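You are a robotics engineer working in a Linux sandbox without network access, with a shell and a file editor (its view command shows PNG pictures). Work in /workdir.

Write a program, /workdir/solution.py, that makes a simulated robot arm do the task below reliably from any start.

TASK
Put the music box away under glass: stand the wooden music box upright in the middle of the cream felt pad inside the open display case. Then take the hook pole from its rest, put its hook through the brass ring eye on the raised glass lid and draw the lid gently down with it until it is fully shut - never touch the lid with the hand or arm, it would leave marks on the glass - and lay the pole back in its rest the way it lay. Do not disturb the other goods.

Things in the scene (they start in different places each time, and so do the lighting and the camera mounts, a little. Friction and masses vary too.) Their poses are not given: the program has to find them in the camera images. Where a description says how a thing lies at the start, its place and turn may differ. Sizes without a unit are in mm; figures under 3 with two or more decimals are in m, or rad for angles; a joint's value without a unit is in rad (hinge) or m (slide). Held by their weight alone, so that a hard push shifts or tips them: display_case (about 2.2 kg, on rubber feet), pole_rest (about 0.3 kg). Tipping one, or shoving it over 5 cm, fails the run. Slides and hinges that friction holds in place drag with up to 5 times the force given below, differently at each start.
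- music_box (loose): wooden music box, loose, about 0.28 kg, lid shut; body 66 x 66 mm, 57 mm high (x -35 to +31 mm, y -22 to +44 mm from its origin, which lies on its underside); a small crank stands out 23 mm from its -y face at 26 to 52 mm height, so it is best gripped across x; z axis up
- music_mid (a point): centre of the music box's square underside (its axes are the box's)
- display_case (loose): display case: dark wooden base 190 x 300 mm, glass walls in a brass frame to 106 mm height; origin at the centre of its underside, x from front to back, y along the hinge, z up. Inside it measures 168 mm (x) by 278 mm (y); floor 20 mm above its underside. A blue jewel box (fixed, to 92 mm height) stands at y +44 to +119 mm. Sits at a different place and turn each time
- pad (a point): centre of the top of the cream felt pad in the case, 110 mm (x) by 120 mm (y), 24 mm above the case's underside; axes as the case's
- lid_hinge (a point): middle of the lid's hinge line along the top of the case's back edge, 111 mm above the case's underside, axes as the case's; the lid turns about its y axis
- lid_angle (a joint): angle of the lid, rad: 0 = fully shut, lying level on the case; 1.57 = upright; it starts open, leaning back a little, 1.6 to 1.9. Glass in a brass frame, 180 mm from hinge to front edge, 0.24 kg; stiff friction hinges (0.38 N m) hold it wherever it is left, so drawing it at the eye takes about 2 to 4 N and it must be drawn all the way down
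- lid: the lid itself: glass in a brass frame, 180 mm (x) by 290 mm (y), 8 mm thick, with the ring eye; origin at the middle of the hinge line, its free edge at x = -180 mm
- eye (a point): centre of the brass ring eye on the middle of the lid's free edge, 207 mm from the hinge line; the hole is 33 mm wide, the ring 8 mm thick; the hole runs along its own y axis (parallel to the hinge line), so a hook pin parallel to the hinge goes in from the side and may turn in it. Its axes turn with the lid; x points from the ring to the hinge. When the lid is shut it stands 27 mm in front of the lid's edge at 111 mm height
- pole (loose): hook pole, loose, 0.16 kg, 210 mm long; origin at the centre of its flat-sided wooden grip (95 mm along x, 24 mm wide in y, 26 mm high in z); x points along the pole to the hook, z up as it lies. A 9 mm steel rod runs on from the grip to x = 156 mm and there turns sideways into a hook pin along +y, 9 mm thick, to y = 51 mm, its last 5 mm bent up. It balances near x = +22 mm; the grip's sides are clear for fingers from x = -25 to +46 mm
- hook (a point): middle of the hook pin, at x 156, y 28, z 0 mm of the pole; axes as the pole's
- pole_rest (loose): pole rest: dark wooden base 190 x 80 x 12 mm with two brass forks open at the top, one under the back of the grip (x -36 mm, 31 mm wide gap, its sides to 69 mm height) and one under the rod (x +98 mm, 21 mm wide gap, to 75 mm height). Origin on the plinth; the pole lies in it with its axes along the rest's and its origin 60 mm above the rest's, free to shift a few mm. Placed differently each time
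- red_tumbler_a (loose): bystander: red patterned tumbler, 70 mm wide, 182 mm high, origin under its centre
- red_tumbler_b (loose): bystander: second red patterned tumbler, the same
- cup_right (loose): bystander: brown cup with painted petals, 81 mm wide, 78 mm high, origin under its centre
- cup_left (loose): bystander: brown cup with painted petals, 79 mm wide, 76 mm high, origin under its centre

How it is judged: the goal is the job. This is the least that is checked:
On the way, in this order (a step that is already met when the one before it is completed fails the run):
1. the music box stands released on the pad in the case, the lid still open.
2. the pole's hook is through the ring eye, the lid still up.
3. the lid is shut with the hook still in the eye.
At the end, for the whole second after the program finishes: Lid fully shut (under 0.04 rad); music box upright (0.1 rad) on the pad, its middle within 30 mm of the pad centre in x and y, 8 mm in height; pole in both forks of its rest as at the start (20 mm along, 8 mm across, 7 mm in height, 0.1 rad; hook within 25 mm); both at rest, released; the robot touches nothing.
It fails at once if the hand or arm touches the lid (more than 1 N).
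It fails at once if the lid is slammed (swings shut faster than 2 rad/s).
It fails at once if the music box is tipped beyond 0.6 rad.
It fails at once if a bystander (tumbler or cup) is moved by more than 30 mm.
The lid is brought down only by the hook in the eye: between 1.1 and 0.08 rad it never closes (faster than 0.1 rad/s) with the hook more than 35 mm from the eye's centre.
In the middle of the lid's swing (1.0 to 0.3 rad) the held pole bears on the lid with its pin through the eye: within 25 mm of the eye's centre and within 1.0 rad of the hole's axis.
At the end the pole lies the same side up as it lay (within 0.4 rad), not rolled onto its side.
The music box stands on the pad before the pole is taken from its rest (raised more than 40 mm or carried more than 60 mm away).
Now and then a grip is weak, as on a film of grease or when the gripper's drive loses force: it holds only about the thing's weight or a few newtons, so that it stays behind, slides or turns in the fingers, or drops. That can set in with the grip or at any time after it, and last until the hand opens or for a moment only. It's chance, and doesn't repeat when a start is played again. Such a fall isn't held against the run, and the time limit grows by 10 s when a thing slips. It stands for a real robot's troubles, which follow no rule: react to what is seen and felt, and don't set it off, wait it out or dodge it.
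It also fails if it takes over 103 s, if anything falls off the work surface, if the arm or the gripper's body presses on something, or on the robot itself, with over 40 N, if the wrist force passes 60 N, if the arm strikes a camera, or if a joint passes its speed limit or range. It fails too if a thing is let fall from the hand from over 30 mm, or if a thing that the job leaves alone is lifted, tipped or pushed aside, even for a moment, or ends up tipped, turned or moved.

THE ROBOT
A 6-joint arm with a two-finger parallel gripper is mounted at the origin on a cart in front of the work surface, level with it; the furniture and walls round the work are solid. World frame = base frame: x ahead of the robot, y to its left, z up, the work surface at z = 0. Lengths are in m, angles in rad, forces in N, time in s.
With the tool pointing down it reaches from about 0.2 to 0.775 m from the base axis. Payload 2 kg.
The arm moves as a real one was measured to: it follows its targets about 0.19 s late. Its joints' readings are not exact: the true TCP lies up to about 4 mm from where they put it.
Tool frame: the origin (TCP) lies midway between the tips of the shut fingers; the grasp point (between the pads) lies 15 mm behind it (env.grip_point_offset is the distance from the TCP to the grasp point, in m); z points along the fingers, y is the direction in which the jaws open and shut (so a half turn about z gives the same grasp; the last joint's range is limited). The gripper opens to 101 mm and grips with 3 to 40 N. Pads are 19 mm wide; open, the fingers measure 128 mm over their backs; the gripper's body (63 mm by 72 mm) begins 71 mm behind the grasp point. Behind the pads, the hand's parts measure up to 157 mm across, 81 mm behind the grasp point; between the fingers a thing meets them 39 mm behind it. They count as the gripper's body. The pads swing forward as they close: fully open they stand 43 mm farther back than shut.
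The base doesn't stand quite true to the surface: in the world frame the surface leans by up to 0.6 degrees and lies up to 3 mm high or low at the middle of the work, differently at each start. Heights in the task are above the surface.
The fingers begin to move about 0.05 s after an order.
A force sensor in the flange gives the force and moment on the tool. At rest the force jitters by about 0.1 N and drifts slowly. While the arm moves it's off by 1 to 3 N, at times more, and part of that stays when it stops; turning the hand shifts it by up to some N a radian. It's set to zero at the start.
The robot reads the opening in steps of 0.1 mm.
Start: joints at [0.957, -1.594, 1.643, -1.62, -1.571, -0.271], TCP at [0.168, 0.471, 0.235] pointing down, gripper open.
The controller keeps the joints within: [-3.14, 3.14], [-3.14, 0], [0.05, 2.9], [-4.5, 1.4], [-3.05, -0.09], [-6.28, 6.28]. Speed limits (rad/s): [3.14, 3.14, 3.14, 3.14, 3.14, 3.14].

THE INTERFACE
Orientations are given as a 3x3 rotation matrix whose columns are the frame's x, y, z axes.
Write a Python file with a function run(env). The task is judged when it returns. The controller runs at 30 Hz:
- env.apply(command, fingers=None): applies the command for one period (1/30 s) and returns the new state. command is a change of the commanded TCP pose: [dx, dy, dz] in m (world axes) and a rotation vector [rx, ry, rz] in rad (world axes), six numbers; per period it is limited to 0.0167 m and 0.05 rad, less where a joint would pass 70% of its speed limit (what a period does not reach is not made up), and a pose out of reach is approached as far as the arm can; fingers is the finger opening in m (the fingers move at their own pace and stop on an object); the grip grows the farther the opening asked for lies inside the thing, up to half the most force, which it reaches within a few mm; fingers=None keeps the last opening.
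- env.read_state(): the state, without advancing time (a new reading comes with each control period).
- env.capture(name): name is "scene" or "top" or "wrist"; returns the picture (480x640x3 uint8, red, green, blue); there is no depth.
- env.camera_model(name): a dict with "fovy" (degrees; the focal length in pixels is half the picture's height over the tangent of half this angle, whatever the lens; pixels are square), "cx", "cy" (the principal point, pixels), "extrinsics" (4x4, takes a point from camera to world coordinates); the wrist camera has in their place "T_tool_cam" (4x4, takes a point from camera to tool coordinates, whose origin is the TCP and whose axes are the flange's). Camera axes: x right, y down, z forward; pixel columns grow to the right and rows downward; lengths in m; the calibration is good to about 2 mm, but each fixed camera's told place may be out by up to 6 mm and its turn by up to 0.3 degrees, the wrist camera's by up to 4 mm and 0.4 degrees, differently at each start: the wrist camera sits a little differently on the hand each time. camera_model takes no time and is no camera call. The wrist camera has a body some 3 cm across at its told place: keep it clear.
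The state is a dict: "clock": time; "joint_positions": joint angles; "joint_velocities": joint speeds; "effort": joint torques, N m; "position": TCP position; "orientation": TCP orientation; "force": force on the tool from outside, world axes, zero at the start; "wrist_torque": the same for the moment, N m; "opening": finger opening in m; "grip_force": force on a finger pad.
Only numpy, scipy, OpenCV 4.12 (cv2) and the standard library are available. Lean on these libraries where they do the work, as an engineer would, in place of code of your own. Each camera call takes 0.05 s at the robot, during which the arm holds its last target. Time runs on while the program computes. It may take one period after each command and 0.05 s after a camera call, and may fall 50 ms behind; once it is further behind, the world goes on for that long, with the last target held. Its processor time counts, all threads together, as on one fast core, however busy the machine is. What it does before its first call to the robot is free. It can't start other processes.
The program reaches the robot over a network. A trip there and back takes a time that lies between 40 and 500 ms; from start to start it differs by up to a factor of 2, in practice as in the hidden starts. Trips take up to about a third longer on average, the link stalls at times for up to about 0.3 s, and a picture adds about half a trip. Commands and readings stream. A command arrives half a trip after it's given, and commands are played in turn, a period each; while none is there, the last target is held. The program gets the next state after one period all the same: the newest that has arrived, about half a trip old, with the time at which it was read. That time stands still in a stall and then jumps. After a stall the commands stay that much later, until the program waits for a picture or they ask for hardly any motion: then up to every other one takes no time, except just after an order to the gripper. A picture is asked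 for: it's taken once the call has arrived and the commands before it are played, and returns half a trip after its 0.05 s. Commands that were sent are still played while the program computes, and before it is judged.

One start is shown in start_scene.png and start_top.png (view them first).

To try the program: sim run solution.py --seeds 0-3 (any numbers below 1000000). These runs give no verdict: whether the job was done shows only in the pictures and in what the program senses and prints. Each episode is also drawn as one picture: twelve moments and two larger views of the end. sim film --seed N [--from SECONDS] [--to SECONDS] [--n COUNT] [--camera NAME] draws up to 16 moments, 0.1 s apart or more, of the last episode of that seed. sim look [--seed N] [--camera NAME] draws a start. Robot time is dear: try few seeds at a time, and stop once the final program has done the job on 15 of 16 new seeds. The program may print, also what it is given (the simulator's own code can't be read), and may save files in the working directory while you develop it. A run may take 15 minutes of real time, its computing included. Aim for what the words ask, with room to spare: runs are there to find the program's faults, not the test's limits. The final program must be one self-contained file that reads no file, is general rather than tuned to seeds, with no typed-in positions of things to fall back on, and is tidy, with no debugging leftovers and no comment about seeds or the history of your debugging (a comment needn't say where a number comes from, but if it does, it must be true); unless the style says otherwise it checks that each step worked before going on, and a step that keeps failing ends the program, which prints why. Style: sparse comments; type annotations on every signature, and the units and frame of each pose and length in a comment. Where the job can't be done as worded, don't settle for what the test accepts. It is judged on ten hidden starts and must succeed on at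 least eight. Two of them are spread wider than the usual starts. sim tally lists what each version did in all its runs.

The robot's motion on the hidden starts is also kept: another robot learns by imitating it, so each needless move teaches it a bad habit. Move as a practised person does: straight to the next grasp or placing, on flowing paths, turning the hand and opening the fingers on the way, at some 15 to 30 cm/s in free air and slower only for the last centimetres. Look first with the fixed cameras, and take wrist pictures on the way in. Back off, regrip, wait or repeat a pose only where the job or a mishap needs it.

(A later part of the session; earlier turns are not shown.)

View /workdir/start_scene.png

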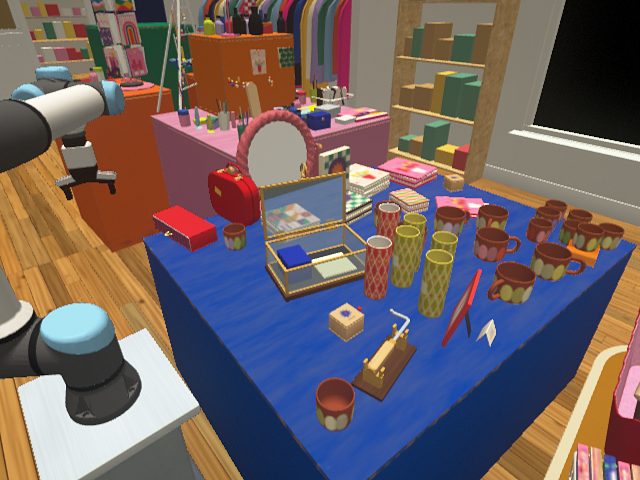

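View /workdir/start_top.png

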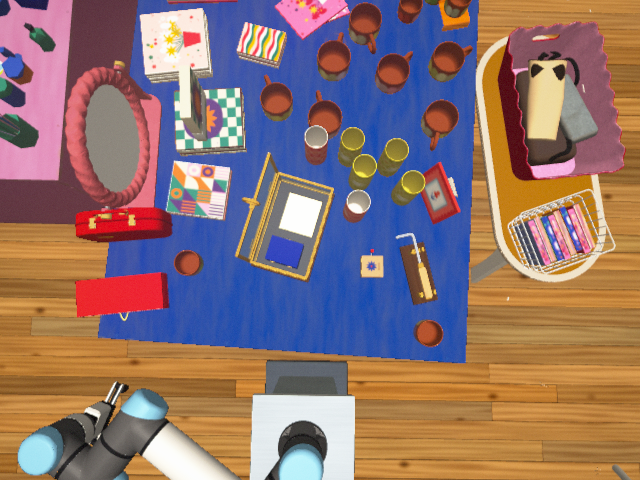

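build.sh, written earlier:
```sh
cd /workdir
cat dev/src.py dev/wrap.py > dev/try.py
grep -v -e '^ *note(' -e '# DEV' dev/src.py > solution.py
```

```bash
cd /workdir && cat dev/build.sh && cat -n dev/src.py | sed -n 1,420p
```

```bash
cd /workdir && cat -n dev/src.py | sed -n 420,900p
```

```text
cd /workdir
cat dev/src.py dev/wrap.py > dev/try.py
grep -v -e '^ *note(' -e '# DEV' dev/src.py > solution.py
     1	"""Stand the music box in the display case, shut the lid with the hook pole and lay the pole back.
     2	
     3	Lengths are in m and angles in rad. A pose is a 4x4 matrix, in the world frame unless a comment says otherwise.
     4	The pads bear little torque, so the lid's drag is always taken along the pole: the pole pulls the lid
     5	forward from below, swings over about its pin, and brings the lid the rest of the way down from above.
     6	"""
     7	from __future__ import annotations
     8	
     9	import itertools
    10	from typing import Any, Callable, NamedTuple, Sequence
    11	
    12	import cv2
    13	import numpy as np
    14	from scipy import ndimage
    15	from scipy.optimize import least_squares
    16	from scipy.spatial.transform import Rotation, Slerp
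    17	
    18	cv2.setNumThreads(1)
    19	Array = np.ndarray
    20	Vec = Sequence[Any] | Array
    21	
    22	HINGE = np.array([0.090, 0.0, 0.111])  # m, case frame
    23	PAD = np.array([-0.010, -0.050, 0.024])  # m, case frame
    24	EYE_RADIUS = 0.207  # m from the hinge line
    25	PLAY = 0.012  # m from the eye's centre to the axis of a pin that bears on the ring
    26	BOX_HALF, BOX_HEIGHT = 0.033, 0.057  # m; the box frame here has its origin in the middle of the underside
    27	POLE_WIDTH, POLE_HEIGHT = 0.024, 0.060  # m; the height is above the rest's origin
    28	BALANCE = np.array([0.022, 0.0, 0.0])  # m, pole frame
    29	PIN = np.array([0.156, 0.024, 0.0])  # m, pole frame: where the ring rides
    30	WORK_X, WORK_Y = (0.24, 0.86), (-0.54, 0.46)  # m, world: the area that is searched
    31	
    32	
    33	class Failure(Exception):
    34	    """The job cannot go on; the message says why."""
    35	
    36	
    37	class Retry(Exception):
    38	    """A step went wrong in a way that another try may mend."""
    39	
    40	
    41	# ---------------------------------------------------------------- poses
    42	
    43	def pose(xyz: Vec = (0, 0, 0), yaw: float = 0.0, pitch: float = 0.0) -> Array:
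    44	    """Shift by xyz (m), turn about z by yaw, then about the new y by pitch (rad)."""
    45	    cy, sy, cp, sp = np.cos(yaw), np.sin(yaw), np.cos(pitch), np.sin(pitch)
    46	    return np.array([[cy * cp, -sy, cy * sp, xyz[0]], [sy * cp, cy, sy * sp, xyz[1]],
    47	                     [-sp, 0, cp, xyz[2]], [0, 0, 0, 1.0]])
    48	
    49	
    50	def nudge(change: Vec, pivot: Vec = (0, 0, 0)) -> Array:
    51	    """A shift (m) and a rotation vector (rad) about the pivot (m), all in the frame that is moved."""
    52	    out = np.eye(4)
    53	    out[:3, :3] = cv2.Rodrigues(np.asarray(change[3:6], float))[0]
    54	    out[:3, 3] = change[:3] + (np.eye(3) - out[:3, :3]) @ pivot
    55	    return out
    56	
    57	
    58	def inverse(frame: Array) -> Array:
    59	    return np.linalg.inv(frame)
    60	
    61	
    62	def carry(frame: Array, points: Vec) -> Array:
    63	    return np.asarray(points) @ frame[:3, :3].T + frame[:3, 3]
    64	
    65	
    66	def raised(frame: Array, height: float) -> Array:
    67	    return pose((0, 0, height)) @ frame
    68	
    69	
    70	def between(a: Array, b: Array, share: float) -> Array:
    71	    out = pose(a[:3, 3] + share * (b[:3, 3] - a[:3, 3]))
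    72	    out[:3, :3] = Slerp([0, 1], Rotation.from_matrix([a[:3, :3], b[:3, :3]]))(share).as_matrix()
    73	    return out
    74	
    75	
    76	def turn_between(a: Array, b: Array) -> float:
    77	    return float(Rotation.from_matrix(a[:3, :3].T @ b[:3, :3]).magnitude())
    78	
    79	
    80	def lid_pose(case: Array, angle: float) -> Array:
    81	    return case @ pose(HINGE, pitch=angle)
    82	
    83	
    84	def outward(angle: float) -> Array:
    85	    """Unit vector (case axes) that points `angle` (rad) above the case's front, as the lid does."""
    86	    return np.array([-np.cos(angle), 0, np.sin(angle)])
    87	
    88	
    89	def hand_pose(xyz: Vec, yaw: float, lean: float, depth: float = 0.0) -> Array:
    90	    """Tool pose pointing down and by `lean` towards the heading `yaw` (rad), the TCP `depth` beyond xyz (m)."""
    91	    return pose(xyz, yaw, -lean) @ np.diag([1.0, -1.0, -1.0, 1.0]) @ pose((0, 0, depth))
    92	
    93	
    94	# ---------------------------------------------------------------- what things look like (m, each thing's frame)
    95	
    96	class Line(NamedTuple):
    97	    """A bar of some width or, with width 0, an edge whose channel is higher towards the point `inside`."""
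    98	    start: Vec
    99	    end: Vec
   100	    channel: str
   101	    width: float = 0.0
   102	    inside: Vec = (0, 0, 0)
   103	
   104	
   105	class Block(NamedTuple):
   106	    """A cuboid, seen by its outline."""
   107	    low: Vec
   108	    high: Vec
   109	    channel: str = ""
   110	
   111	    def corners(self) -> Array:
   112	        return np.array(list(itertools.product(*zip(self.low, self.high))))
   113	
   114	    def outline(self, eye: Array) -> list[Line]:
   115	        """The long edges between a face that is turned towards the point `eye` and one that is not."""
   116	        corners, facing, lines = self.corners(), np.array([eye < self.low, eye > self.high]), []
   117	        for a, b in itertools.combinations(corners, 2):
   118	            faces = [facing[int(a[k] == self.high[k]), k] for k in range(3) if a[k] == b[k]]
   119	            if len(faces) == 2 and faces[0] != faces[1] and np.abs(a - b).max() > 0.02:
   120	                lines.append(Line(a, b, self.channel, 0.0, corners.mean(0)))
   121	        return lines
   122	
   123	
   124	Shape = list[Line | Block]
   125	Probes = list[tuple[str, Vec]]  # colours, each with the points at which it should be seen
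   126	
   127	
   128	def grid(xs: Vec, ys: Vec, z: float) -> Array:
   129	    return np.array(list(itertools.product(xs, ys, [z])))
   130	
   131	
   132	RIM_SHAPE: Shape = [Block((-0.0903, -0.13, 0.100), (-0.084, 0.13, 0.1063), "brass"),
   133	                    Block((-0.075, 0.139, 0.100), (0.075, 0.1453, 0.1063), "brass"),
   134	                    Block((-0.075, -0.1453, 0.100), (0.075, -0.139, 0.1063), "brass"),
   135	                    Line((0.084, -0.13, 0.100), (0.084, 0.13, 0.100), "brass", inside=HINGE)]
   136	FAR_RIM_SHAPE: Shape = [Line((-0.087, -0.14, 0.104), (-0.087, 0.14, 0.104), "yellow", 0.007),
   137	                        *(Line((-0.087, y, 0.104), (0.087, y, 0.104), "yellow", 0.007) for y in (-0.142, 0.142))]
   138	CASE_SHAPE = FAR_RIM_SHAPE + [Block(PAD - (0.055, 0.060, 0.001), PAD + (0.055, 0.060, 0), "light")]
   139	LID_SHAPE: Shape = [Block((-0.1803, -0.13, -0.0038), (-0.1715, 0.13, 0.0032), "brass"),
   140	                    Block((-0.165, 0.137, -0.0038), (-0.015, 0.145, 0.0032), "brass"),
   141	                    Block((-0.165, -0.145, -0.0038), (-0.015, -0.137, 0.0032), "brass")]
   142	BOX_SHAPE: Shape = [Block((-BOX_HALF, -BOX_HALF, 0), (BOX_HALF, BOX_HALF, BOX_HEIGHT), "warm")]
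   143	HELD_BOX_SHAPE: Shape = [  # the top's edges: against the black fingers, and free
   144	    line for edge in (-0.0327, 0.0327) for line in (
   145	        Line((edge, -0.009, BOX_HEIGHT), (edge, 0.009, BOX_HEIGHT), "light", inside=(0, 0, BOX_HEIGHT)),
   146	        Line((-0.02, edge, BOX_HEIGHT), (0.02, edge, BOX_HEIGHT), "warm", inside=(0, 0, BOX_HEIGHT)))]
   147	REST_SHAPE: Shape = [Block((-0.064, -0.040, 0), (0.126, 0.040, 0.012), "warm")]
   148	ROD_SHAPE: Shape = [Line((0.066, 0, 0), (0.148, 0, 0), "grey", 0.009)]
   149	PIN_SHAPE: Shape = [Line((0.156, 0.008, 0), (0.156, 0.046, 0), "grey", 0.009),
   150	                    Line((0.153, 0.056, 0.005), (0.159, 0.056, 0.007), "grey", inside=(0.156, 0, 0))]
   151	FERRULE_SHAPE: Shape = [Line((0.060, -0.005, 0.009), (0.060, 0.005, 0.009), "yellow")]
   152	POLE_SHAPE = ROD_SHAPE + PIN_SHAPE + FERRULE_SHAPE + [Line((-0.025, 0, 0), (0.044, 0, 0), "light", 0.026)]
   153	RESTED_POLE_SHAPE = POLE_SHAPE + [Block((-0.064, -0.040, -0.060), (0.126, 0.040, -0.048), "warm")]
   154	FINGERTIPS = np.array([0, 0, -0.044])  # m, tool frame, fingers fully open
   155	FINGER_SHAPE: Shape = [
   156	    Line(FINGERTIPS + (x0, side * y0, 0), FINGERTIPS + (x1, side * y1, 0), "dark", inside=(0, side * 0.058, -0.06))
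   157	    for side in (-1, 1) for x0, y0, x1, y1 in ((0.0088, 0.055, 0.0088, 0.062), (0.007, 0.0506, -0.007, 0.0506))]
   158	
   159	CASE_PROBES: Probes = [
   160	    ("white", [PAD]),
   161	    ("gold", grid([-0.087], (-0.12, -0.06, 0, 0.06, 0.12), 0.105)),
   162	    ("white", PAD + grid((-0.047, 0, 0.047), (-0.052, 0, 0.052), 0)),
   163	    ("dull", PAD + grid((-0.04, 0, 0.04), (-0.068, 0.070), 0)),
   164	    ("gold", grid((-0.06, -0.02, 0.02, 0.06), (-0.142, 0.142), 0.105)),
   165	    ("blue", grid((-0.03, 0, 0.03), (0.06, 0.10), 0.092))]
   166	BOX_PROBES: Probes = [
   167	    ("gold", [(0, -0.026, BOX_HEIGHT)]),
   168	    ("blue", grid((-0.006, 0.006), (-0.006, 0.006), BOX_HEIGHT)),
   169	    ("gold", grid((-0.026, 0.026), (-0.026, -0.009, 0.009, 0.026), BOX_HEIGHT)),
   170	    ("red", [(0, -0.051, 0.046)]),
   171	    ("gold", grid((-0.012, 0.012), (-0.026, 0.026), BOX_HEIGHT)),
   172	    ("plain", grid((-0.043, 0.043), (-0.025, 0, 0.025), BOX_HEIGHT)),
   173	    ("plain", grid((-0.025, 0.025), (-0.043, 0.043), BOX_HEIGHT))]
   174	POLE_PROBES: Probes = [
   175	    ("gold", [(0, 0, 0.01)]),
   176	    ("white", grid((0.08, 0.115, 0.14), [0], 0)),
   177	    ("gold", grid((-0.04, -0.02, 0.02, 0.04), (-0.005, 0.005), 0.01)),
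   178	    ("white", grid([0.156], (0.015, 0.028, 0.04), 0))]
   179	FALLEN_POLE_PROBES = POLE_PROBES + [("blue", grid((-0.03, 0.02, 0.07, 0.11), [y], 0)) for y in (-0.024, 0.024)]
   180	RESTED_POLE_PROBES = POLE_PROBES + [("brown", grid((-0.055, -0.01, 0.03, 0.07), (-0.033, 0.033), -0.048)),
   181	                                    ("blue", grid((-0.05, 0.03, 0.11), (-0.054, 0.054), -0.048))]
   182	
   183	
   184	# ---------------------------------------------------------------- vision
   185	
   186	class View:
   187	    """A picture and the pose of the camera that took it."""
   188	
   189	    def __init__(self, image: Array, model: dict[str, Any], camera: Array) -> None:
   190	        self.camera = camera
   191	        self.focal = image.shape[0] / 2 / np.tan(np.radians(model["fovy"]) / 2)
   192	        self.centre = np.array([model["cx"], model["cy"]])
   193	        self.hidden = np.zeros(image.shape[:2], np.uint8)
   194	        r, g, b = cv2.split(image.astype(np.float32))
   195	        light = np.minimum(r, g)
   196	        self.channels = {"light": light, "yellow": light - b, "warm": r - b, "grey": np.minimum(light, b),
   197	                         "brass": 400 * np.maximum((light - b) / (r + g + 30), -0.1),
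   198	                         "dark": -np.maximum(np.maximum(r, g), b)}
   199	        gold = (light > b + 30) & (light > 110)
   200	        self.masks = {"blue": (b > r + 25) & (b > g + 15), "gold": gold, "plain": ~gold, "dull": light < 150,
   201	                      "white": self.channels["grey"] > 130, "red": r > np.maximum(g, b) + 60,
   202	                      "brown": (r > b + 10) & (light < 125)}
   203	
   204	    def depth(self, points: Array) -> Array:
   205	        return (points - self.camera[:3, 3]) @ self.camera[:3, 2]
   206	
   207	    def project(self, points: Array) -> Array:
   208	        local = (points - self.camera[:3, 3]) @ self.camera[:3, :3]
   209	        return self.centre + self.focal * local[..., :2] / np.maximum(local[..., 2:], 1e-3)
   210	
   211	    def hide(self, frame: Array, balls: Array) -> None:
   212	        """Disregard what lies behind these balls (x, y, z, radius; m, in the frame)."""
   213	        centres = carry(frame, balls[:, :3])
   214	        for pixel, radius, depth in zip(self.project(centres), balls[:, 3], self.depth(centres)):
   215	            if depth > 2 * radius:
   216	                cv2.circle(self.hidden, pixel.astype(int), int(self.focal * radius / depth), 1, -1)
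   217	
   218	    def within(self, mask: Array, points: Array) -> Array:
   219	        u, v = np.moveaxis(np.rint(self.project(points)).astype(int), -1, 0)
   220	        seen = (u >= 3) & (u < mask.shape[1] - 3) & (v >= 3) & (v < mask.shape[0] - 3)
   221	        return seen & mask[v * seen, u * seen]
   222	
   223	    def sample(self, channel: str, pixels: Array) -> Array:
   224	        at = pixels.astype(np.float32)
   225	        return cv2.remap(self.channels[channel], at[..., 0], at[..., 1], cv2.INTER_LINEAR,
   226	                         borderMode=cv2.BORDER_REPLICATE)
   227	
   228	
   229	class Matches(NamedTuple):
   230	    points: Array  # m, the thing's frame
   231	    normals: Array
   232	    pixels: Array
   233	    tried: int
   234	
   235	
   236	def match_line(view: View, frame: Array, line: Line, reach: float) -> Matches:
   237	    """Look for points of a line up to `reach` (m) to either side of where the frame puts it."""
   238	    start, end, inside = view.project(carry(frame, [line.start, line.end, line.inside]))
   239	    length = np.linalg.norm(end - start)
   240	    points = np.linspace(line.start, line.end, int(np.clip(length / 5, 3, 16)) + 2)[1:-1]
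   241	    points = points[view.within(view.hidden == 0, carry(frame, points))]
   242	    if length < 4 or not len(points):
   243	        return Matches(np.zeros((0, 3)), np.zeros((0, 2)), np.zeros((0, 2)), 0)
   244	    pixels, along = view.project(carry(frame, points)), (end - start) / length
   245	    normal = np.array([-along[1], along[0]])
   246	    normal *= 1 if normal @ (inside - start) >= 0 else -1
   247	    scale = view.focal / max(view.depth(carry(frame, points)).mean(), 0.05)
   248	    span, half = int(2 * max(reach * scale, 2)), round(line.width * scale)  # half pixels
   249	    border = half + 6
   250	    across = pixels[:, None] + np.arange(-span - border, span + border + 1)[:, None] / 2 * normal
   251	    profile = sum(view.sample(line.channel, across + k * along) for k in (-1, 0, 1)) / 3
   252	    slope = 5 * ndimage.gaussian_filter1d(profile, 1.4, axis=1, order=1)
   253	    rise, fall = slope[:, border - half:-border - half], -slope[:, border + half:half - border]
   254	    score = np.sqrt(np.maximum(rise, 0) * np.maximum(fall, 0)) if line.width else rise
   255	    best = np.argmax(score * (1 - 0.3 * np.linspace(-1, 1, 2 * span + 1) ** 2), axis=1)
   256	    inner = np.clip(best, 1, 2 * span - 1)
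   257	    left, peak, right = (score[np.arange(len(best)), inner + k] for k in (-1, 0, 1))
   258	    shift = inner - span + np.clip((left - right) / (2 * np.minimum(left - 2 * peak + right, -1e-6)), -1, 1)
   259	    good = (peak > 14) & (best == inner)
   260	    return Matches(points[good], np.tile(normal, (good.sum(), 1)), (pixels + shift[:, None] / 2 * normal)[good],
   261	                   len(points))
   262	
   263	
   264	def match(view: View, frame: Array, shape: Shape, reach: float) -> Matches:
   265	    eye = carry(inverse(frame), view.camera[:3, 3])
   266	    lines = [line for item in shape for line in (item.outline(eye) if isinstance(item, Block) else [item])]
   267	    *columns, tried = zip(*(match_line(view, frame, line, reach) for line in lines))
   268	    return Matches(*map(np.concatenate, columns), sum(tried))
   269	
   270	
   271	def fit(view: View, shapes: list[Shape], place: Callable[[Array], list[Array]], spread: Vec,
   272	        reaches: Vec, noise: float = 1.0) -> tuple[Array, list[float]]:
   273	    """Fit the parameters (0 give or take `spread`) from which `place` makes each shape's pose.
   274	
   275	    `reaches` are the search distances (m) of the rounds, `noise` is the doubt in a match (pixels).
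   276	    Also returns the share of each shape that the picture confirms.
   277	    """
   278	    units = np.zeros(len(spread))
   279	
   280	    def misses(guess: Array) -> list[Array]:
   281	        return [np.sum((view.project(carry(frame, m.points)) - m.pixels) * m.normals, axis=1)
   282	                for frame, m in zip(place(guess * spread), matches)]
   283	
   284	    def residuals(guess: Array) -> Array:
   285	        miss = np.concatenate(misses(guess))
   286	        return np.concatenate([miss / (1 + (miss / 0.7) ** 2) ** 0.25 / noise, guess])  # wrong matches weigh less
   287	
   288	    for reach in reaches:
   289	        matches = [match(view, frame, shape, reach) for frame, shape in zip(place(units * spread), shapes)]
   290	        units = least_squares(residuals, units, max_nfev=12, xtol=1e-3, ftol=1e-3).x
   291	    return units * spread, [np.sum(np.abs(e) < 1.5) / max(m.tried, 3) for e, m in zip(misses(units), matches)]
   292	
   293	
   294	def fit_standing(view: View, shape: Shape, guess: Array, reaches: Vec, lift: float = 0.0) -> tuple[Array, float]:
   295	    """Refine the pose of a level thing whose height may be out by `lift` (m)."""
   296	    change, (share,) = fit(view, [shape], lambda p: [guess @ pose(p[:3], p[3])], (0.02, 0.02, lift, 0.2), reaches)
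   297	    return guess @ pose(change[:3], change[3]), share
   298	
   299	
   300	def fit_case(view: View, shape: Shape, case: Array, angle: float, spread: Vec) -> tuple[Array, float, list[float]]:
   301	    """Refine the case's pose and the lid's angle; `spread` is how far out it may be sideways, up (m) and in tilt (rad)."""
   302	    def place(p: Array) -> list[Array]:
   303	        moved = case @ nudge(p)
   304	        return [moved, lid_pose(moved, angle + p[6])]
   305	
   306	    side, up, tilt = spread
   307	    change, shares = fit(view, [shape, LID_SHAPE], place, (side, side, up, tilt, tilt, 3 * side, 0.1), (0.01, 0.005, 0.003))
   308	    return place(change)[0], angle + change[6], shares
   309	
   310	
   311	def search(view: View, probes: Probes, level: float) -> list[Array]:
   312	    """Level poses at this height (m), best first, at which the probes fall on their colours.
   313	
   314	    The first probe is a single point and picks the places to try. Places and turns are complex numbers.
   315	    """
   316	    (colour, (anchor,)), *others = probes
   317	    spots = grid(np.arange(*WORK_X, 0.005), np.arange(*WORK_Y, 0.005), level + anchor[2])
   318	    spots = spots[view.within(view.masks[colour], spots)] @ (1, 1j, 0)
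   319	    turns = np.exp(1j * np.radians(np.arange(0, 360, 5)))
   320	    spots, turns = np.repeat(spots, len(turns)), np.tile(turns, len(spots))
   321	    spots, scores = spots - turns * complex(*anchor[:2]), np.zeros(len(spots))
   322	    for colour, points in others:
   323	        points = np.asarray(points)
   324	        flat = spots[:, None] + turns[:, None] * (points @ (1, 1j, 0))
   325	        world = np.stack([flat.real, flat.imag, np.broadcast_to(points[:, 2] + level, flat.shape)], -1)
   326	        scores += np.log(0.1 + 0.9 * view.within(view.masks[colour], world).mean(1))
   327	        keep = np.argsort(-scores)[:max(len(scores) // 6, 3000)]
   328	        spots, turns, scores = spots[keep], turns[keep], scores[keep]
   329	    found: list[Array] = []
   330	    while len(found) < 4 and len(scores) and scores[0] > -0.7 * len(others):
   331	        found.append(pose((spots[0].real, spots[0].imag, level), float(np.angle(turns[0]))))
   332	        keep = (np.abs(spots - spots[0]) > 0.02) | (np.abs(turns - turns[0]) > 0.5)
   333	        spots, turns, scores = spots[keep], turns[keep], scores[keep]
   334	    return found
   335	
   336	
   337	def find(view: View, probes: Probes, shape: Shape, level: float) -> Array | None:
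   338	    """The pose of a thing that lies level at this height (m)."""
   339	    fits = [fit_standing(view, shape, guess, (0.008, 0.005)) for guess in search(view, probes, level)]
   340	    best = max((share for _, share in fits), default=0)
   341	    return next((frame for frame, share in fits if share > max(best - 0.15, 0.65)), None)
   342	
   343	
   344	def find_lid_angle(view: View, case: Array, low: float, high: float) -> float:
   345	    """The angle between these bounds (rad) at which the most brass lies under the lid's frame."""
   346	    angles = np.arange(low, high, 0.015)
   347	    points = np.concatenate([np.linspace(bar.low, bar.high, 20) for bar in LID_SHAPE])
   348	    pixels = np.array([view.project(carry(lid_pose(case, angle), points)) for angle in angles])
   349	    return float(angles[np.argmax(np.clip(view.sample("brass", pixels), 0, 80).mean(1))])
   350	
   351	
   352	def fit_held_pole(view: View, guess: Array) -> tuple[Array, list[float]]:
   353	    """Refine the pose of the pole between the pads; also the confirmed shares of rod, pin and ferrule."""
   354	    change, shares = fit(view, [ROD_SHAPE, PIN_SHAPE, FERRULE_SHAPE], lambda p: [guess @ nudge(p, BALANCE)] * 3,
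   355	                         (0.006, 0.0007, 0.002, 0.005, 0.06, 0.005), (0.012, 0.006, 0.003), 3.0)
   356	    return guess @ nudge(change, BALANCE), shares
   357	
   358	
   359	def search_held_pole(view: View, gripped: Array) -> list[Array]:
   360	    """Likely poses of a pole that has slid and turned between the pads from the pose `gripped`."""
   361	    slides = np.array([pose((x, 0, z) - BALANCE) for x in np.arange(-0.04, 0.06, 0.003) for z in (-0.012, -0.006, 0, 0.006)])
   362	    turns = np.array([gripped @ pose(BALANCE, pitch=pitch) for pitch in np.arange(-0.3, 1.2, 0.02)])
   363	    frames = (turns[:, None] @ slides).reshape(-1, 4, 4)
   364	
   365	    def contrast(channel: str, points: Vec, aside: Vec) -> Array:
   366	        on, off = (view.sample(channel, view.project(p @ frames[:, :3, :3].transpose(0, 2, 1) + frames[:, None, :3, 3]))
   367	                   for p in (np.asarray(points), np.add(points, aside)))
   368	        return np.clip(on - off, -20, 60).mean(1)
   369	
   370	    pin, rod = grid([0.156], (0.01, 0.018, 0.034, 0.042), 0), grid((0.07, 0.1, 0.12, 0.14), [0], 0)
   371	    scores = (contrast("grey", pin, (0.007, 0, 0.005)) + contrast("grey", pin, (-0.007, 0, -0.005))
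   372	              + contrast("grey", rod, (0, 0.007, 0)) + contrast("grey", rod, (0, -0.007, 0))
   373	              + contrast("grey", [(0.156, 0.052, 0.005)], (0, 0.008, 0.001))
   374	              + 2 * contrast("yellow", [(0.057, 0, 0.009)], (0.006, 0, 0)))
   375	    return list(frames[np.argsort(-scores)[:3]])
   376	
   377	
   378	def calibrate_wrist(image: Array, model: dict[str, Any]) -> Array:
   379	    """The wrist camera's pose in the tool frame, corrected by where it sees the fully open fingertips."""
   380	    told = model["T_tool_cam"]
   381	    change, (share,) = fit(View(image, model, told), [FINGER_SHAPE], lambda p: [nudge(p, FINGERTIPS)],
   382	                           (0.003, 0.003, 0.003, 0.002, 0.002, 0.005), (0.006, 0.003, 0.001))
   383	    note('calib', change, share)
   384	    return inverse(nudge(change, FINGERTIPS)) @ told if share > 0.7 else told
   385	
   386	
   387	# ---------------------------------------------------------------- obstacles (m, each thing's frame)
   388	
   389	CASE_SOLIDS = [Block((-0.095, -0.150, 0), (0.095, 0.150, 0.020)), Block((-0.06, 0.044, 0), (0.06, 0.119, 0.092)),
   390	               Block((-0.092, -0.147, 0), (-0.084, 0.147, 0.108)), Block((0.084, -0.147, 0), (0.092, 0.147, 0.108)),
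   391	               Block((-0.092, -0.147, 0), (0.092, -0.139, 0.108)), Block((-0.092, 0.139, 0), (0.092, 0.147, 0.108))]
   392	LID_SOLIDS = [Block((-0.183, -0.145, -0.005), (0, 0.145, 0.005)), Block((-0.233, -0.005, -0.026), (-0.18, 0.005, 0.026))]
   393	BOX_SOLIDS = [Block((-0.036, -0.057, 0), (0.036, 0.034, BOX_HEIGHT))]
   394	REST_SOLIDS = [Block((-0.064, -0.040, 0), (0.126, 0.040, 0.012)), Block((-0.052, -0.026, 0), (0.108, 0.026, 0.076))]
   395	POLE_SOLIDS = [Block((-0.052, -0.013, -0.013), (0.16, 0.013, 0.013)), Block((0.15, 0, -0.005), (0.162, 0.06, 0.01))]
   396	TABLE_SOLIDS = [Block((-1, -1, -0.1), (1, 1, 0))]
   397	Solids = list[tuple[Array, Block]]
   398	
   399	# Balls (x, y, z, radius) that cover a carried thing.
   400	BOX_BALLS = np.array([(x, y, 0.02, 0.026) for x in (-0.016, 0.016) for y in (-0.036, 0.016)])
   401	POLE_BALLS = np.array([(x, 0, 0, 0.016) for x in (-0.04, -0.01, 0.02, 0.05)]
   402	                      + [(x, 0, 0, 0.007) for x in np.linspace(0.072, 0.156, 7)]
   403	                      + [(0.156, y, 0, 0.007) for y in (0.013, 0.026, 0.039, 0.052)])
   404	
   405	
   406	def hand_balls(opening: float) -> Array:
   407	    """Balls (x, y, z, radius; m, tool frame) that cover the fingers, the gripper, the camera and the wrist."""
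   408	    half, back = opening / 2, 0.043 * (opening / 0.101) ** 3
   409	    sides = [(half + 0.005, -0.010 - back, 0.011), (half + 0.009, -0.032 - back, 0.014),
   410	             (half + 0.014, -0.052 - back, 0.017), (0.025 + half / 2, -0.098, 0.02)]
   411	    return np.array([(0, side * y, z, radius) for y, z, radius in sides for side in (-1, 1)]
   412	                    + [(0, 0, z, 0.042) for z in (-0.12, -0.16, -0.2)] + [(0, 0, -0.265, 0.055), (0, 0, -0.333, 0.065)]
   413	                    + [(0.083, -0.02, -0.174, 0.026), (0.05, -0.01, -0.19, 0.026)])
   414	
   415	
   416	class Goods:
   417	    """The other goods: the space over the table through which neither fixed camera sees the blue cloth."""
   418	    CELL = 0.01  # m
   419	
   420	    def __init__(self, top: View, scene: View, known: Solids) -> None:
```

```text
   420	    def __init__(self, top: View, scene: View, known: Solids) -> None:
   421	        self.origin = np.array([0.15, -0.65, 0.005])  # m, world: the first cell; the cells reach above the tumblers
   422	        cells = self.origin + self.CELL * np.moveaxis(np.indices((85, 125, 19)), 0, -1)
   423	        free = top.masks["blue"].astype(np.uint8)
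   424	        _, labels, stats, _ = cv2.connectedComponentsWithStats(free)
   425	        cloth = (labels == 1 + np.argmax(stats[1:, cv2.CC_STAT_AREA])).astype(np.uint8)
   426	        table = cv2.fillConvexPoly(cloth, cv2.convexHull(cv2.findNonZero(cloth)), 1)
   427	        for frame, block in known:
   428	            hull = cv2.convexHull(np.rint(top.project(carry(frame, block.corners()))).astype(np.int32))
   429	            cv2.polylines(cv2.fillConvexPoly(free, hull, 1), [hull], True, 1, 4)
   430	        filled = (top.within(ndimage.binary_erosion(table, iterations=3), cells[:, :, :1])
   431	                  & top.within(ndimage.binary_opening(free == 0, iterations=2), cells)
   432	                  & ~scene.within(ndimage.binary_erosion(scene.masks["blue"], iterations=3), cells))
   433	        filled[:, :, :3] = filled[:, :, 3:4]
   434	        standing = np.pad(np.logical_and.accumulate(filled, axis=2), ((0, 0), (0, 0), (0, 10)))
   435	        self.field = ndimage.distance_transform_edt(~standing, self.CELL) - self.CELL / 2
   436	
   437	    def distance(self, points: Array) -> Array:
   438	        index = np.moveaxis((points - self.origin) / self.CELL, -1, 0)
   439	        return ndimage.map_coordinates(self.field, index, order=1, mode="nearest")
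   440	
   441	
   442	def reach_left(path: Array) -> Array:
   443	    """For each tool pose, how far (m) the arm is from being too stretched, too folded or too near its base."""
   444	    wrist = path[:, :3, 3] - 0.333 * path[:, :3, 2]
   445	    radius = np.hypot(wrist[:, 0], wrist[:, 1])
   446	    heading = np.arctan2(wrist[:, 1], wrist[:, 0]) - np.arcsin(np.minimum(0.134 / radius, 1))
   447	    side = np.stack([-np.sin(heading), np.cos(heading), 0 * heading], -1)
   448	    link = np.cross(path[:, :3, 2], side)
   449	    link *= 0.1 / np.linalg.norm(link, axis=1, keepdims=True)
   450	    span = np.linalg.norm(wrist - link - 0.134 * side - (0, 0, 0.163), axis=1)
   451	    return np.min([0.817 - span, span - 0.16, radius - 0.2], axis=0)
   452	
   453	
   454	# ---------------------------------------------------------------- motion
   455	
   456	Leg = tuple[Array, float]  # tool pose to pass, speed (m/s) on the way there
   457	PERIOD = 1 / 30  # s
   458	FAST, NEAR, DRAW, SLOW, CREEP = 0.28, 0.16, 0.085, 0.05, 0.004  # m/s
   459	TURN_RATE = 1.1  # rad/s
   460	FIRM = 12.0  # N on a pad
   461	
   462	
   463	def glide(start: Array, legs: Sequence[Leg]) -> Array:
   464	    """One tool pose per period along the legs, with the corners and the changes of speed rounded off."""
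   465	    window = np.hanning(15)[1:-1]
   466	    poses = np.array([start] + [leg[0] for leg in legs])
   467	    turns = Rotation.from_matrix(poses[:, :3, :3])
   468	    spans = np.maximum(np.linalg.norm(np.diff(poses[:, :3, 3], axis=0), axis=1) / [leg[1] for leg in legs],
   469	                       (turns[1:] * turns[:-1].inv()).magnitude() / TURN_RATE)
   470	    knots = np.concatenate([[0], np.cumsum(spans + 1e-6)])
   471	    times = np.clip(np.arange(2 - len(window), knots[-1] / PERIOD + len(window)) * PERIOD, 0, knots[-1])
   472	    rough = np.zeros((len(times), 4, 4))
   473	    rough[:, :3, :3] = Slerp(knots, turns)(times).as_matrix()
   474	    rough[:, :, 3] = np.transpose([np.interp(times, knots, poses[:, k, 3]) for k in range(4)])
   475	    path = np.lib.stride_tricks.sliding_window_view(rough, len(window), axis=0) @ (window / window.sum())
   476	    path[:, :3, :3] = Rotation.from_matrix(path[:, :3, :3]).as_matrix()
   477	    return path
   478	
   479	
   480	class Arm:
   481	    """Streams paths to the robot, keeps the commanded tool pose and watches the grip."""
   482	
   483	    def __init__(self, env: Any) -> None:
   484	        self.env, self.state = env, env.read_state()
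   485	        self.target = self.measured()
   486	        self.model = env.camera_model("wrist")
   487	        self.mount = calibrate_wrist(env.capture("wrist"), self.model)  # tool frame
   488	        self.width = 0.0  # m: the opening at which the held thing was gripped
   489	        self.firm = False
   490	        self.upward_forces: list[float] = []  # N, one per period
   491	
   492	    def measured(self) -> Array:
   493	        out = pose(self.state["position"])
   494	        out[:3, :3] = self.state["orientation"]
   495	        return out
   496	
   497	    def holding(self) -> bool:
   498	        return self.width > 0 and self.state["opening"] > self.width - 0.004
   499	
   500	    def slipping(self) -> bool:
   501	        return self.width > 0 and (not self.holding() or self.firm and self.state["grip_force"] < FIRM)
   502	
   503	    def step(self, goal: Array, fingers: float | None = None) -> None:
   504	        turn = Rotation.from_matrix(goal[:3, :3] @ self.target[:3, :3].T).as_rotvec()
   505	        self.state = self.env.apply(np.concatenate([goal[:3, 3] - self.target[:3, 3], turn]), fingers)
   506	        self.target = goal
   507	        self.upward_forces.append(self.state["force"][2])
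   508	
   509	    def wait(self, periods: int, fingers: float | None = None) -> None:
   510	        for _ in range(periods):
   511	            self.step(self.target, fingers)
   512	
   513	    def move(self, legs: Sequence[Leg], fingers: float | None = None, delay: int = 0) -> None:
   514	        """Follow the legs, with the fingers set (m) after `delay` periods; brake if the grip gives way."""
   515	        path = glide(self.target, legs)
   516	        for k, goal in enumerate(path):
   517	            self.step(goal, fingers if k >= min(delay, len(path) - 1) else None)
   518	            if self.slipping():
   519	                for ahead in (0.8, 1.4, 1.8, 2.0):
   520	                    self.step(between(goal, path[min(k + 2, len(path) - 1)], ahead / 2))
   521	                raise Retry("the grip gave way")
   522	
   523	    def creep_down(self, distance: float) -> bool:
   524	        """Go on down by up to `distance` (m); tells whether a hard stop was felt."""
   525	        drag = np.median(self.upward_forces[-40:-10])
   526	        for _ in range(int(distance / CREEP / PERIOD)):
   527	            if min(self.upward_forces[-2:]) > drag + 4:
   528	                return True
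   529	            self.step(raised(self.target, -CREEP * PERIOD))
   530	            if self.slipping():
   531	                raise Retry("the grip gave way")
   532	        return False
   533	
   534	    def grip(self, width: float, opening: float) -> None:
   535	        """Close on a thing about this wide (m); if that fails, open again to `opening` (m)."""
   536	        touching = 0
   537	        for _ in range(60):
   538	            self.step(self.target, width - 0.014)
   539	            touching += self.state["opening"] < width + 0.002
   540	            if self.state["grip_force"] > FIRM or touching > 10:
   541	                break
   542	        if self.state["grip_force"] < FIRM or abs(self.state["opening"] - width) > 0.007:
   543	            self.release(opening)
   544	            raise Retry("the grip did not take")
   545	        self.width, self.firm = min(self.state["opening"], width), True
   546	
   547	    def release(self, opening: float) -> None:
   548	        self.width = 0.0
   549	        self.wait(8, opening)
   550	
   551	    def fixed_view(self, name: str) -> View:
   552	        model = self.env.camera_model(name)
   553	        return View(self.env.capture(name), model, model["extrinsics"])
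   554	
   555	    def wrist_view(self) -> View:
   556	        if np.linalg.norm((self.target - self.measured())[:3, 3]) > 0.0007:
   557	            self.wait(5)
   558	        image = self.env.capture("wrist")
   559	        self.state = self.env.read_state()
   560	        view = View(image, self.model, self.measured() @ self.mount)
   561	        view.hide(self.measured(), hand_balls(self.state["opening"]))
   562	        view.hidden[385:] = 1  # the gripper's body
   563	        return view
   564	
   565	
   566	# ---------------------------------------------------------------- the job
   567	
   568	BOX_OPENING, POLE_OPENING = 0.088, 0.046  # m
   569	BOX_LEAN = 0.35  # rad: keeps the wrist and its camera off the raised lid
   570	POLE_LEAN = 0.70  # rad: keeps the hook in the wrist camera's view
   571	POLE_DEPTH = 0.016  # m from the pads' middle to the TCP
   572	POLE_GRASP = hand_pose(BALANCE, 0, POLE_LEAN, POLE_DEPTH)  # pole frame
   573	PRESS_LEAD = 0.72  # rad by which the pole stands steeper than the lid when it starts to press
   574	ASIDE = hand_pose((0.22, -0.22, 0.27), 1.0, 0)  # leaves the top camera a free view of the table
   575	MARGIN = 0.03  # m that paths keep from things where they can
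   576	TRIES = 5
   577	
   578	
   579	class Job:
   580	    """The steps of the task. Each can be started again from wherever a mishap has left it."""
   581	
   582	    def __init__(self, env: Any) -> None:
   583	        self.arm = Arm(env)
   584	        top, scene = self.arm.fixed_view("top"), self.arm.fixed_view("scene")
   585	        case = find(top, CASE_PROBES, CASE_SHAPE, 0)
   586	        box = find(top, BOX_PROBES, BOX_SHAPE, 0)
   587	        pole = find(top, RESTED_POLE_PROBES, RESTED_POLE_SHAPE, POLE_HEIGHT)
   588	        if case is None or box is None or pole is None:
   589	            raise Failure("the top camera does not show the case, the music box and the pole")
   590	        self.case, self.angle, _ = fit_case(top, CASE_SHAPE, case, find_lid_angle(top, case, 1.45, 2.05), (0.01, 0, 0))
   591	        self.rest, _ = fit_standing(top, REST_SHAPE, raised(pole, -POLE_HEIGHT), (0.01, 0.005))
   592	        self.box, self.pole = box, pole
   593	        self.goods = Goods(top, scene, self.solids("table"))
   594	        self.top_error: Array | None = None  # shift from where the top camera puts things to where the hand finds them
   595	        self.held = np.eye(4)  # tool frame: the pose of the thing in the hand
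   596	
   597	    def run(self) -> None:
   598	        for step, mend in ((self.stow_box, self.mend_box_grip), (self.shut_lid, self.mend_pole_grip),
   599	                           (self.return_pole, self.mend_pole_grip)):
   600	            for tried in range(TRIES):
   601	                try:
   602	                    if tried and self.arm.width:
   603	                        mend()
   604	                    step()
   605	                    break
   606	                except Retry as trouble:
   607	                    print(f"{self.arm.state['clock']:.1f} s, {step.__name__}: {trouble}")
   608	            else:
   609	                raise Failure(f"{step.__name__} failed {TRIES} times")
   610	
   611	    # ------------------------------------------------------------ getting about
   612	
   613	    def solids(self, *without: str) -> Solids:
   614	        things = {"case": (self.case, CASE_SOLIDS), "lid": (lid_pose(self.case, self.angle), LID_SOLIDS),
   615	                  "box": (self.box, BOX_SOLIDS), "rest": (self.rest, REST_SOLIDS), "pole": (self.pole, POLE_SOLIDS),
   616	                  "table": (np.eye(4), TABLE_SOLIDS)}
   617	        return [(frame, block) for name, (frame, blocks) in things.items() if name not in without for block in blocks]
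   618	
   619	    def laden(self, opening: float, balls: Array) -> Array:
   620	        """Balls (m, tool frame) that cover the hand and the thing in it."""
   621	        return np.vstack([hand_balls(opening), np.c_[carry(self.held, balls[:, :3]), balls[:, 3]]])
   622	
   623	    def clearance(self, path: Vec, balls: Array, *without: str) -> Array:
   624	        """For each tool pose, the least room (m) left to the balls and to the arm's reach."""
   625	        path = np.asarray(path)
   626	        centres = balls[:, :3] @ path[:, :3, :3].transpose(0, 2, 1) + path[:, None, :3, 3]
   627	        gaps = self.goods.distance(centres)
   628	        for frame, block in self.solids(*without):
   629	            local = (centres - frame[:3, 3]) @ frame[:3, :3]
   630	            beyond = np.maximum(block.low - local, local - block.high)
   631	            gaps = np.minimum(gaps, np.linalg.norm(np.maximum(beyond, 0), axis=-1) + np.minimum(beyond.max(-1), 0))
   632	        return np.minimum((gaps - balls[:, 3]).min(1), reach_left(path))
   633	
   634	    def route(self, start: Array, goal: Array, balls: Array, *without: str) -> list[Leg]:
   635	        """The quickest of a family of arched and bowed paths that keeps clear of everything."""
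   636	        best: tuple[float, list[Leg]] = (np.inf, [])
   637	        for rise, bow, inset in itertools.product((0, 0.04, 0.08, 0.13, 0.19), (0, -0.06, -0.12, 0.07), (0.15, 0)):
   638	            first, middle, last = (between(start, goal, share) for share in (inset, 0.5, 1 - inset))
   639	            for via in (first, last):
   640	                via[2, 3] = max(via[2, 3], min(start[2, 3], goal[2, 3]) + rise)
   641	            middle[2, 3] = (first[2, 3] + last[2, 3]) / 2
   642	            middle[:2, 3] *= 1 + bow / np.linalg.norm(middle[:2, 3])
   643	            legs = [(via, FAST) for via in (first, middle, last, goal)]
   644	            path = glide(start, legs)
   645	            cost = len(path) * PERIOD
   646	            if cost < best[0]:
   647	                gaps = self.clearance(path[::2], balls, *without)
   648	                cost += 1000 * np.sum(np.maximum(MARGIN - gaps, 0) ** 2) + 100 * max(0.012 - gaps.min(), 0)
   649	                if cost < best[0]:
   650	                    best = (cost, legs)
   651	                    info = (rise, bow, inset, gaps.min(), cost)  # DEV
   652	        note('route', info)
   653	        return best[1]
   654	
   655	    def travel(self, goal: Array, balls: Array, *without: str, lift: float = 0.0, fingers: float | None = None) -> None:
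   656	        """Go to the goal, first straight up by `lift` (m); the fingers are set (m) once that is done."""
   657	        if np.allclose(goal, self.arm.target, atol=1e-3):
   658	            return
   659	        start = raised(self.arm.target, lift)
   660	        self.arm.move([(start, NEAR)] + self.route(start, goal, balls, *without), fingers, int(lift / NEAR / PERIOD * 1.6))
   661	
   662	    def headroom(self) -> float:
   663	        """How far (m) the empty hand must rise before it is free to travel."""
   664	        return float(np.clip(0.14 - self.arm.target[2, 3], 0, 0.10))
   665	
   666	    def look_for(self, name: str, *ways: tuple[Probes, Shape, float]) -> Array:
   667	        """Move out of the way and find a fallen thing with the top camera, lying in one of these ways."""
   668	        self.travel(ASIDE, hand_balls(self.arm.state["opening"]), name, lift=self.headroom())
   669	        top = self.arm.fixed_view("top")
   670	        for way in ways:
   671	            frame = find(top, *way)
   672	            if frame is not None:
   673	                return frame if self.top_error is None else self.top_error @ frame
   674	        raise Failure(f"the {name} has fallen and does not lie upright in plain view")
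   675	
   676	    # ------------------------------------------------------------ the music box
   677	
   678	    def stow_box(self) -> None:
   679	        if not self.arm.width and not self.on_pad(self.case, self.box):
   680	            self.pick_box()
   681	        if self.arm.width:
   682	            self.place_box()
   683	        self.travel(self.pole_hover(), hand_balls(BOX_OPENING), "box", lift=self.headroom(), fingers=POLE_OPENING)
   684	        top, back = self.arm.fixed_view("top"), inverse(self.top_error)
   685	        case, _ = fit_standing(top, FAR_RIM_SHAPE, back @ self.case, (0.012, 0.005))
   686	        box, share = fit_standing(top, BOX_SHAPE, back @ self.box, (0.012, 0.005))
   687	        note('on pad', inverse(case @ pose(PAD)) @ box, share)
   688	        if share < 0.6 or not self.on_pad(case, box):
   689	            self.find_box()
   690	            raise Retry("the music box was not seen in the middle of the pad")
   691	
   692	    @staticmethod
   693	    def on_pad(case: Array, box: Array) -> bool:
   694	        return bool(np.all(np.abs(carry(inverse(case), box[:3, 3]) - PAD) < 0.015))
   695	
   696	    def find_box(self) -> None:
   697	        self.box = self.look_for("box", (BOX_PROBES, BOX_SHAPE, 0.012))
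   698	        in_case = np.all(np.abs(carry(inverse(self.case), self.box[:3, 3])[:2]) < (0.09, 0.145))
   699	        self.box[2, 3] = self.case[2, 3] + (PAD[2] if in_case else 0)
   700	
   701	    def box_grasp(self) -> Array:
   702	        """Tool pose in the box's frame: of the two ways across it, the roomier and nearer to the case's heading."""
   703	        def cost(grasp: Array) -> float:
   704	            path = [raised(self.box @ grasp, height) for height in (0, 0.03, 0.06, 0.1)]
   705	            room = self.clearance(path, hand_balls(BOX_OPENING), "box", "table").min()
   706	            note('boxroom', room)
   707	            return turn_between(path[0], self.case @ hand_pose(PAD, 0, BOX_LEAN)) + 200 * max(0.02 - room, 0)
   708	
   709	        return min((hand_pose((0, 0, 0.042), yaw, BOX_LEAN, 0.028) for yaw in (np.pi / 2, -np.pi / 2)), key=cost)
   710	
   711	    def pick_box(self) -> None:
   712	        grasp = self.box_grasp()
   713	        self.travel(raised(self.box @ grasp, 0.10), hand_balls(0.1), lift=self.headroom(), fingers=BOX_OPENING)
   714	        seen, share = fit_standing(self.arm.wrist_view(), BOX_SHAPE, self.box, (0.02, 0.008, 0.003), 0.004)
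   715	        note('box', seen, self.box, share)
   716	        if share < 0.55:
   717	            self.find_box()
   718	            raise Retry("the music box was not under the hand")
   719	        if self.top_error is None:
   720	            self.top_error = shift = pose((*(seen - self.box)[:2, 3], 0))
   721	            self.case, self.rest, self.pole = shift @ self.case, shift @ self.rest, shift @ self.pole
   722	            self.goods.origin += shift[:3, 3]
   723	        self.box, self.held, at = seen, inverse(grasp), seen @ grasp
   724	        self.arm.move([(raised(at, 0.06), 0.2), (raised(at, 0.015), 0.2), (at, 0.08)])
   725	        self.arm.grip(2 * BOX_HALF, BOX_OPENING)
   726	
   727	    def see_held_box(self, view: View) -> None:
   728	        """Measure how far the box has slid between the pads; it hangs below them and so stays level."""
   729	        box = self.arm.measured() @ self.held
   730	        view.hidden[:330] = 0
   731	        change, (share,) = fit(view, [HELD_BOX_SHAPE], lambda p: [box @ pose(p)], (0.001, 0.005, 0.01), (0.008, 0.004, 0.002))
   732	        note('heldbox', change, share)
   733	        if share > 0.5 and change[2] < -0.003:
   734	            self.held = self.held @ pose(change)
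   735	
   736	    def mend_box_grip(self) -> None:
   737	        """After a slip: let go of a box that is still near where it stood, else keep it or look for it."""
   738	        view = self.arm.wrist_view()
   739	        self.arm.firm = self.arm.state["grip_force"] > FIRM
   740	        if self.arm.holding():
   741	            self.see_held_box(view)
   742	        offset = (self.arm.target @ self.held - self.box)[:3, 3]
   743	        near = np.linalg.norm(offset[:2]) < 0.02
   744	        if self.arm.holding() and not near:
   745	            return
   746	        if self.arm.holding() and offset[2] > 0.003:
   747	            self.arm.move([(raised(self.arm.target, 0.003 - offset[2]), 0.08)])
   748	        self.arm.release(BOX_OPENING)
   749	        if not near:
   750	            self.find_box()
   751	
   752	    def place_box(self) -> None:
   753	        quarter = np.sign(self.held[1, 0]) * np.pi / 2  # so that the hand leans away from the lid
   754	        spot = pose(PAD, -quarter)  # case frame
   755	        height = (self.arm.target @ self.held - self.box)[2, 3]
   756	        self.travel(raised(self.case @ spot @ inverse(self.held), 0.12), self.laden(2 * BOX_HALF, BOX_BALLS), "box",
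   757	                    lift=max(0.04 - height, 0))
   758	        view = self.arm.wrist_view()
   759	        view.hide(self.arm.measured() @ self.held, np.array([(0, 0, BOX_HEIGHT, 0.042)]))
   760	        case, _, shares = fit_case(view, RIM_SHAPE, self.case, self.angle, (0.01, 0.004, 0.006))
   761	        note('case', case, self.case, shares)
   762	        if shares[0] > 0.5:
   763	            self.case = case
   764	        self.see_held_box(view)
   765	        self.box = self.case @ spot
   766	        down = self.box @ inverse(self.held)
   767	        self.arm.move([(raised(down, 0.09), NEAR), (raised(down, 0.016), NEAR), (raised(down, 0.0025), SLOW)])
   768	        self.arm.wait(3)
   769	        self.arm.release(BOX_OPENING)
   770	
   771	    # ------------------------------------------------------------ the pole
   772	
   773	    def in_rest(self) -> bool:
   774	        laid = raised(self.rest, POLE_HEIGHT)
   775	        offset = carry(inverse(laid), self.pole[:3, 3])
   776	        return bool(np.all(np.abs(offset) < (0.016, 0.006, 0.005)) and turn_between(laid, self.pole) < 0.08)
   777	
   778	    def pole_grasp(self) -> Array:
   779	        """Tool pose in the pole's frame: on the table it is gripped higher, and more upright if room is short."""
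   780	        if self.pole[2, 3] > 0.04:
   781	            return POLE_GRASP
   782	        for lean in (POLE_LEAN, 0.45, 0.2, -0.1):
   783	            grasp = hand_pose(BALANCE + (0, 0, 0.009), 0, lean, POLE_DEPTH)
   784	            path = [raised(self.pole @ grasp, height) for height in (0, 0.03, 0.07)]
   785	            if self.clearance(path, hand_balls(POLE_OPENING), "pole", "table").min() > 0.004:
   786	                return grasp
   787	        raise Failure("the pole has fallen where the hand cannot get at it")
   788	
   789	    def pole_hover(self) -> Array:
   790	        return raised(self.pole @ self.pole_grasp(), 0.05) @ pose((0, 0, -0.04))
   791	
   792	    def see_pole(self) -> bool:
   793	        """From above it, measure the lying pole, and the rest if it lies there."""
   794	        self.travel(self.pole_hover(), hand_balls(POLE_OPENING), lift=min(self.headroom(), 0.03), fingers=POLE_OPENING)
   795	        view, rest = self.arm.wrist_view(), self.rest
   796	        if self.in_rest():
   797	            def place(p: Array) -> list[Array]:
   798	                moved = rest @ pose(p[:3], p[3])
   799	                return [moved, moved @ pose((p[4], p[5], POLE_HEIGHT), p[6])]
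   800	
   801	            change, shares = fit(view, [REST_SHAPE, POLE_SHAPE], place, (0.02, 0.02, 0.004, 0.1, 0.005, 0.003, 0.03),
   802	                                 (0.014, 0.006, 0.003))
   803	            note('rest', change, shares)
   804	            if min(shares) > 0.55:
   805	                self.rest, self.pole = place(change)
   806	                return True
   807	        pole = self.pole
   808	        change, (share,) = fit(view, [POLE_SHAPE], lambda p: [pole @ nudge(p, BALANCE)],
   809	                               (0.02, 0.02, 0.004, 0.03, 0.03, 0.15), (0.025, 0.012, 0.006, 0.003))
   810	        note('loose pole', change, share)
   811	        if share > 0.6:
   812	            self.pole = pole @ nudge(change, BALANCE)
   813	        return share > 0.6
   814	
   815	    def find_pole(self) -> None:
   816	        self.pole = raised(self.look_for("pole", (RESTED_POLE_PROBES, RESTED_POLE_SHAPE, POLE_HEIGHT),
   817	                                         (FALLEN_POLE_PROBES, POLE_SHAPE, 0.013)), self.rest[2, 3])
   818	
   819	    def take_pole(self) -> None:
   820	        if not self.see_pole():
   821	            self.find_pole()
   822	            raise Retry("the pole was not under the hand")
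   823	        self.held = inverse(self.pole_grasp())
   824	        at = self.pole @ inverse(self.held)
   825	        self.arm.move([(raised(at, 0.02) @ pose((0, 0, -0.01)), NEAR), (at, 0.07)])
   826	        self.arm.grip(POLE_WIDTH, POLE_OPENING)
   827	
   828	    def see_held_pole(self, view: View) -> bool:
   829	        tool = self.arm.measured()
   830	        expected = tool @ self.held
   831	        pole, (rod, pin, ferrule) = fit_held_pole(view, expected)
   832	        note('held', carry(inverse(expected), pole[:3, 3]), turn_between(pole, expected), (rod, pin, ferrule))
   833	        marks = [PIN, (0.06, 0, 0.009)]
   834	        if ferrule > 0.5 and np.abs(view.project(carry(pole, marks)) - view.project(carry(expected, marks)))[:, 1].max() < 2:
   835	            return True
   836	        if min(pin, ferrule) < 0.4:
   837	            fits = [fit_held_pole(view, guess) for guess in search_held_pole(view, tool @ inverse(POLE_GRASP))]
   838	            pole, (rod, pin, ferrule) = max(fits, key=lambda result: sum(result[1]))
   839	            note('searched', carry(inverse(expected), pole[:3, 3]), turn_between(pole, expected), (rod, pin, ferrule))
   840	            if min(pin, ferrule) < 0.4:
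   841	                return False
   842	        self.held = inverse(tool) @ pole
   843	        return True
   844	
   845	    def pads_on_pole(self) -> tuple[Array, float]:
   846	        """Where the pads' middle is on the pole (m, pole frame) and how far the hand leans (rad)."""
   847	        tool = inverse(self.held)
   848	        return carry(tool, (0, 0, -POLE_DEPTH)), float(np.arctan2(tool[0, 2], -tool[2, 2]))
   849	
   850	    def well_held(self) -> bool:
   851	        point, lean = self.pads_on_pole()
   852	        return self.arm.firm and bool(np.all(np.abs(point - BALANCE) < (0.016, 0.005, 0.011))) and abs(lean - POLE_LEAN) < 0.15
   853	
   854	    def mend_pole_grip(self) -> None:
   855	        """After a mishap: measure the pole in the hand, or let go and look for it if it has gone."""
   856	        view = self.arm.wrist_view()
   857	        near = np.linalg.norm((self.arm.target @ self.held - self.pole)[:2, 3]) < 0.03
   858	        seen = self.arm.holding() and self.see_held_pole(view)
   859	        self.arm.firm = seen and self.arm.state["grip_force"] > FIRM
   860	        if self.hooked():
   861	            x, _, z = self.pin_from_hinge()
   862	            self.angle = float(np.arctan2(z, -x)) + PLAY / EYE_RADIUS / 2
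   863	            self.measure_lid(view, 0.0005)
   864	        if not self.arm.holding() or near and not seen:
   865	            self.arm.release(POLE_OPENING)
   866	            if not near:
   867	                self.find_pole()
   868	
   869	    def lay_pole(self) -> None:
   870	        """Carry the pole to its rest and lay it in the forks, which level it if it hangs far down."""
   871	        def lay_pose() -> Array:
   872	            point, lean = self.pads_on_pole()
   873	            return self.pole @ hand_pose(point, 0, min(lean, 0.95), POLE_DEPTH)
   874	
   875	        start = self.unhook_legs() if self.hooked() else [(self.arm.target, NEAR)]
   876	        self.pole = raised(self.rest, POLE_HEIGHT)
   877	        strays = carry(inverse(self.pole) @ self.arm.target @ self.held, [BALANCE, PIN]) - [BALANCE, PIN]
   878	        if np.any(np.abs(strays) > (0.02, 0.006, 0.1)):
   879	            hover = raised(lay_pose(), 0.045 + 0.08 * max(self.pads_on_pole()[1] - 0.95, 0))
   880	            self.arm.move(start + self.route(start[-1][0], hover, self.laden(POLE_WIDTH, POLE_BALLS), "pole"))
   881	            self.see_held_pole(self.arm.wrist_view())
   882	        height = (self.arm.target - lay_pose())[2, 3]
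   883	        self.arm.move([(raised(lay_pose(), min(height, 0.025)), 0.1), (raised(lay_pose(), 0.0015), SLOW)])
   884	        self.arm.wait(3)
   885	        self.arm.release(POLE_OPENING)
   886	
   887	    def return_pole(self) -> None:
   888	        if not self.arm.width and not (self.see_pole() and self.in_rest()):
   889	            self.take_pole()
   890	        if self.arm.width:
   891	            self.lay_pole()
   892	            if not (self.see_pole() and self.in_rest()):
   893	                raise Retry("the pole does not lie well in its forks")
   894	
   895	    # ------------------------------------------------------------ the lid
   896	
   897	    def hook_pose(self, angle: float, slope: float, offset: Vec = (0, 0, 0)) -> Array:
   898	        """Tool pose that puts the pin `offset` (m, case axes) from the eye, the grip `slope` (rad) above the pin."""
   899	        eye = HINGE + EYE_RADIUS * outward(angle)
   900	        return self.case @ pose(eye + offset, 0, slope) @ pose(-PIN) @ inverse(self.held)
```

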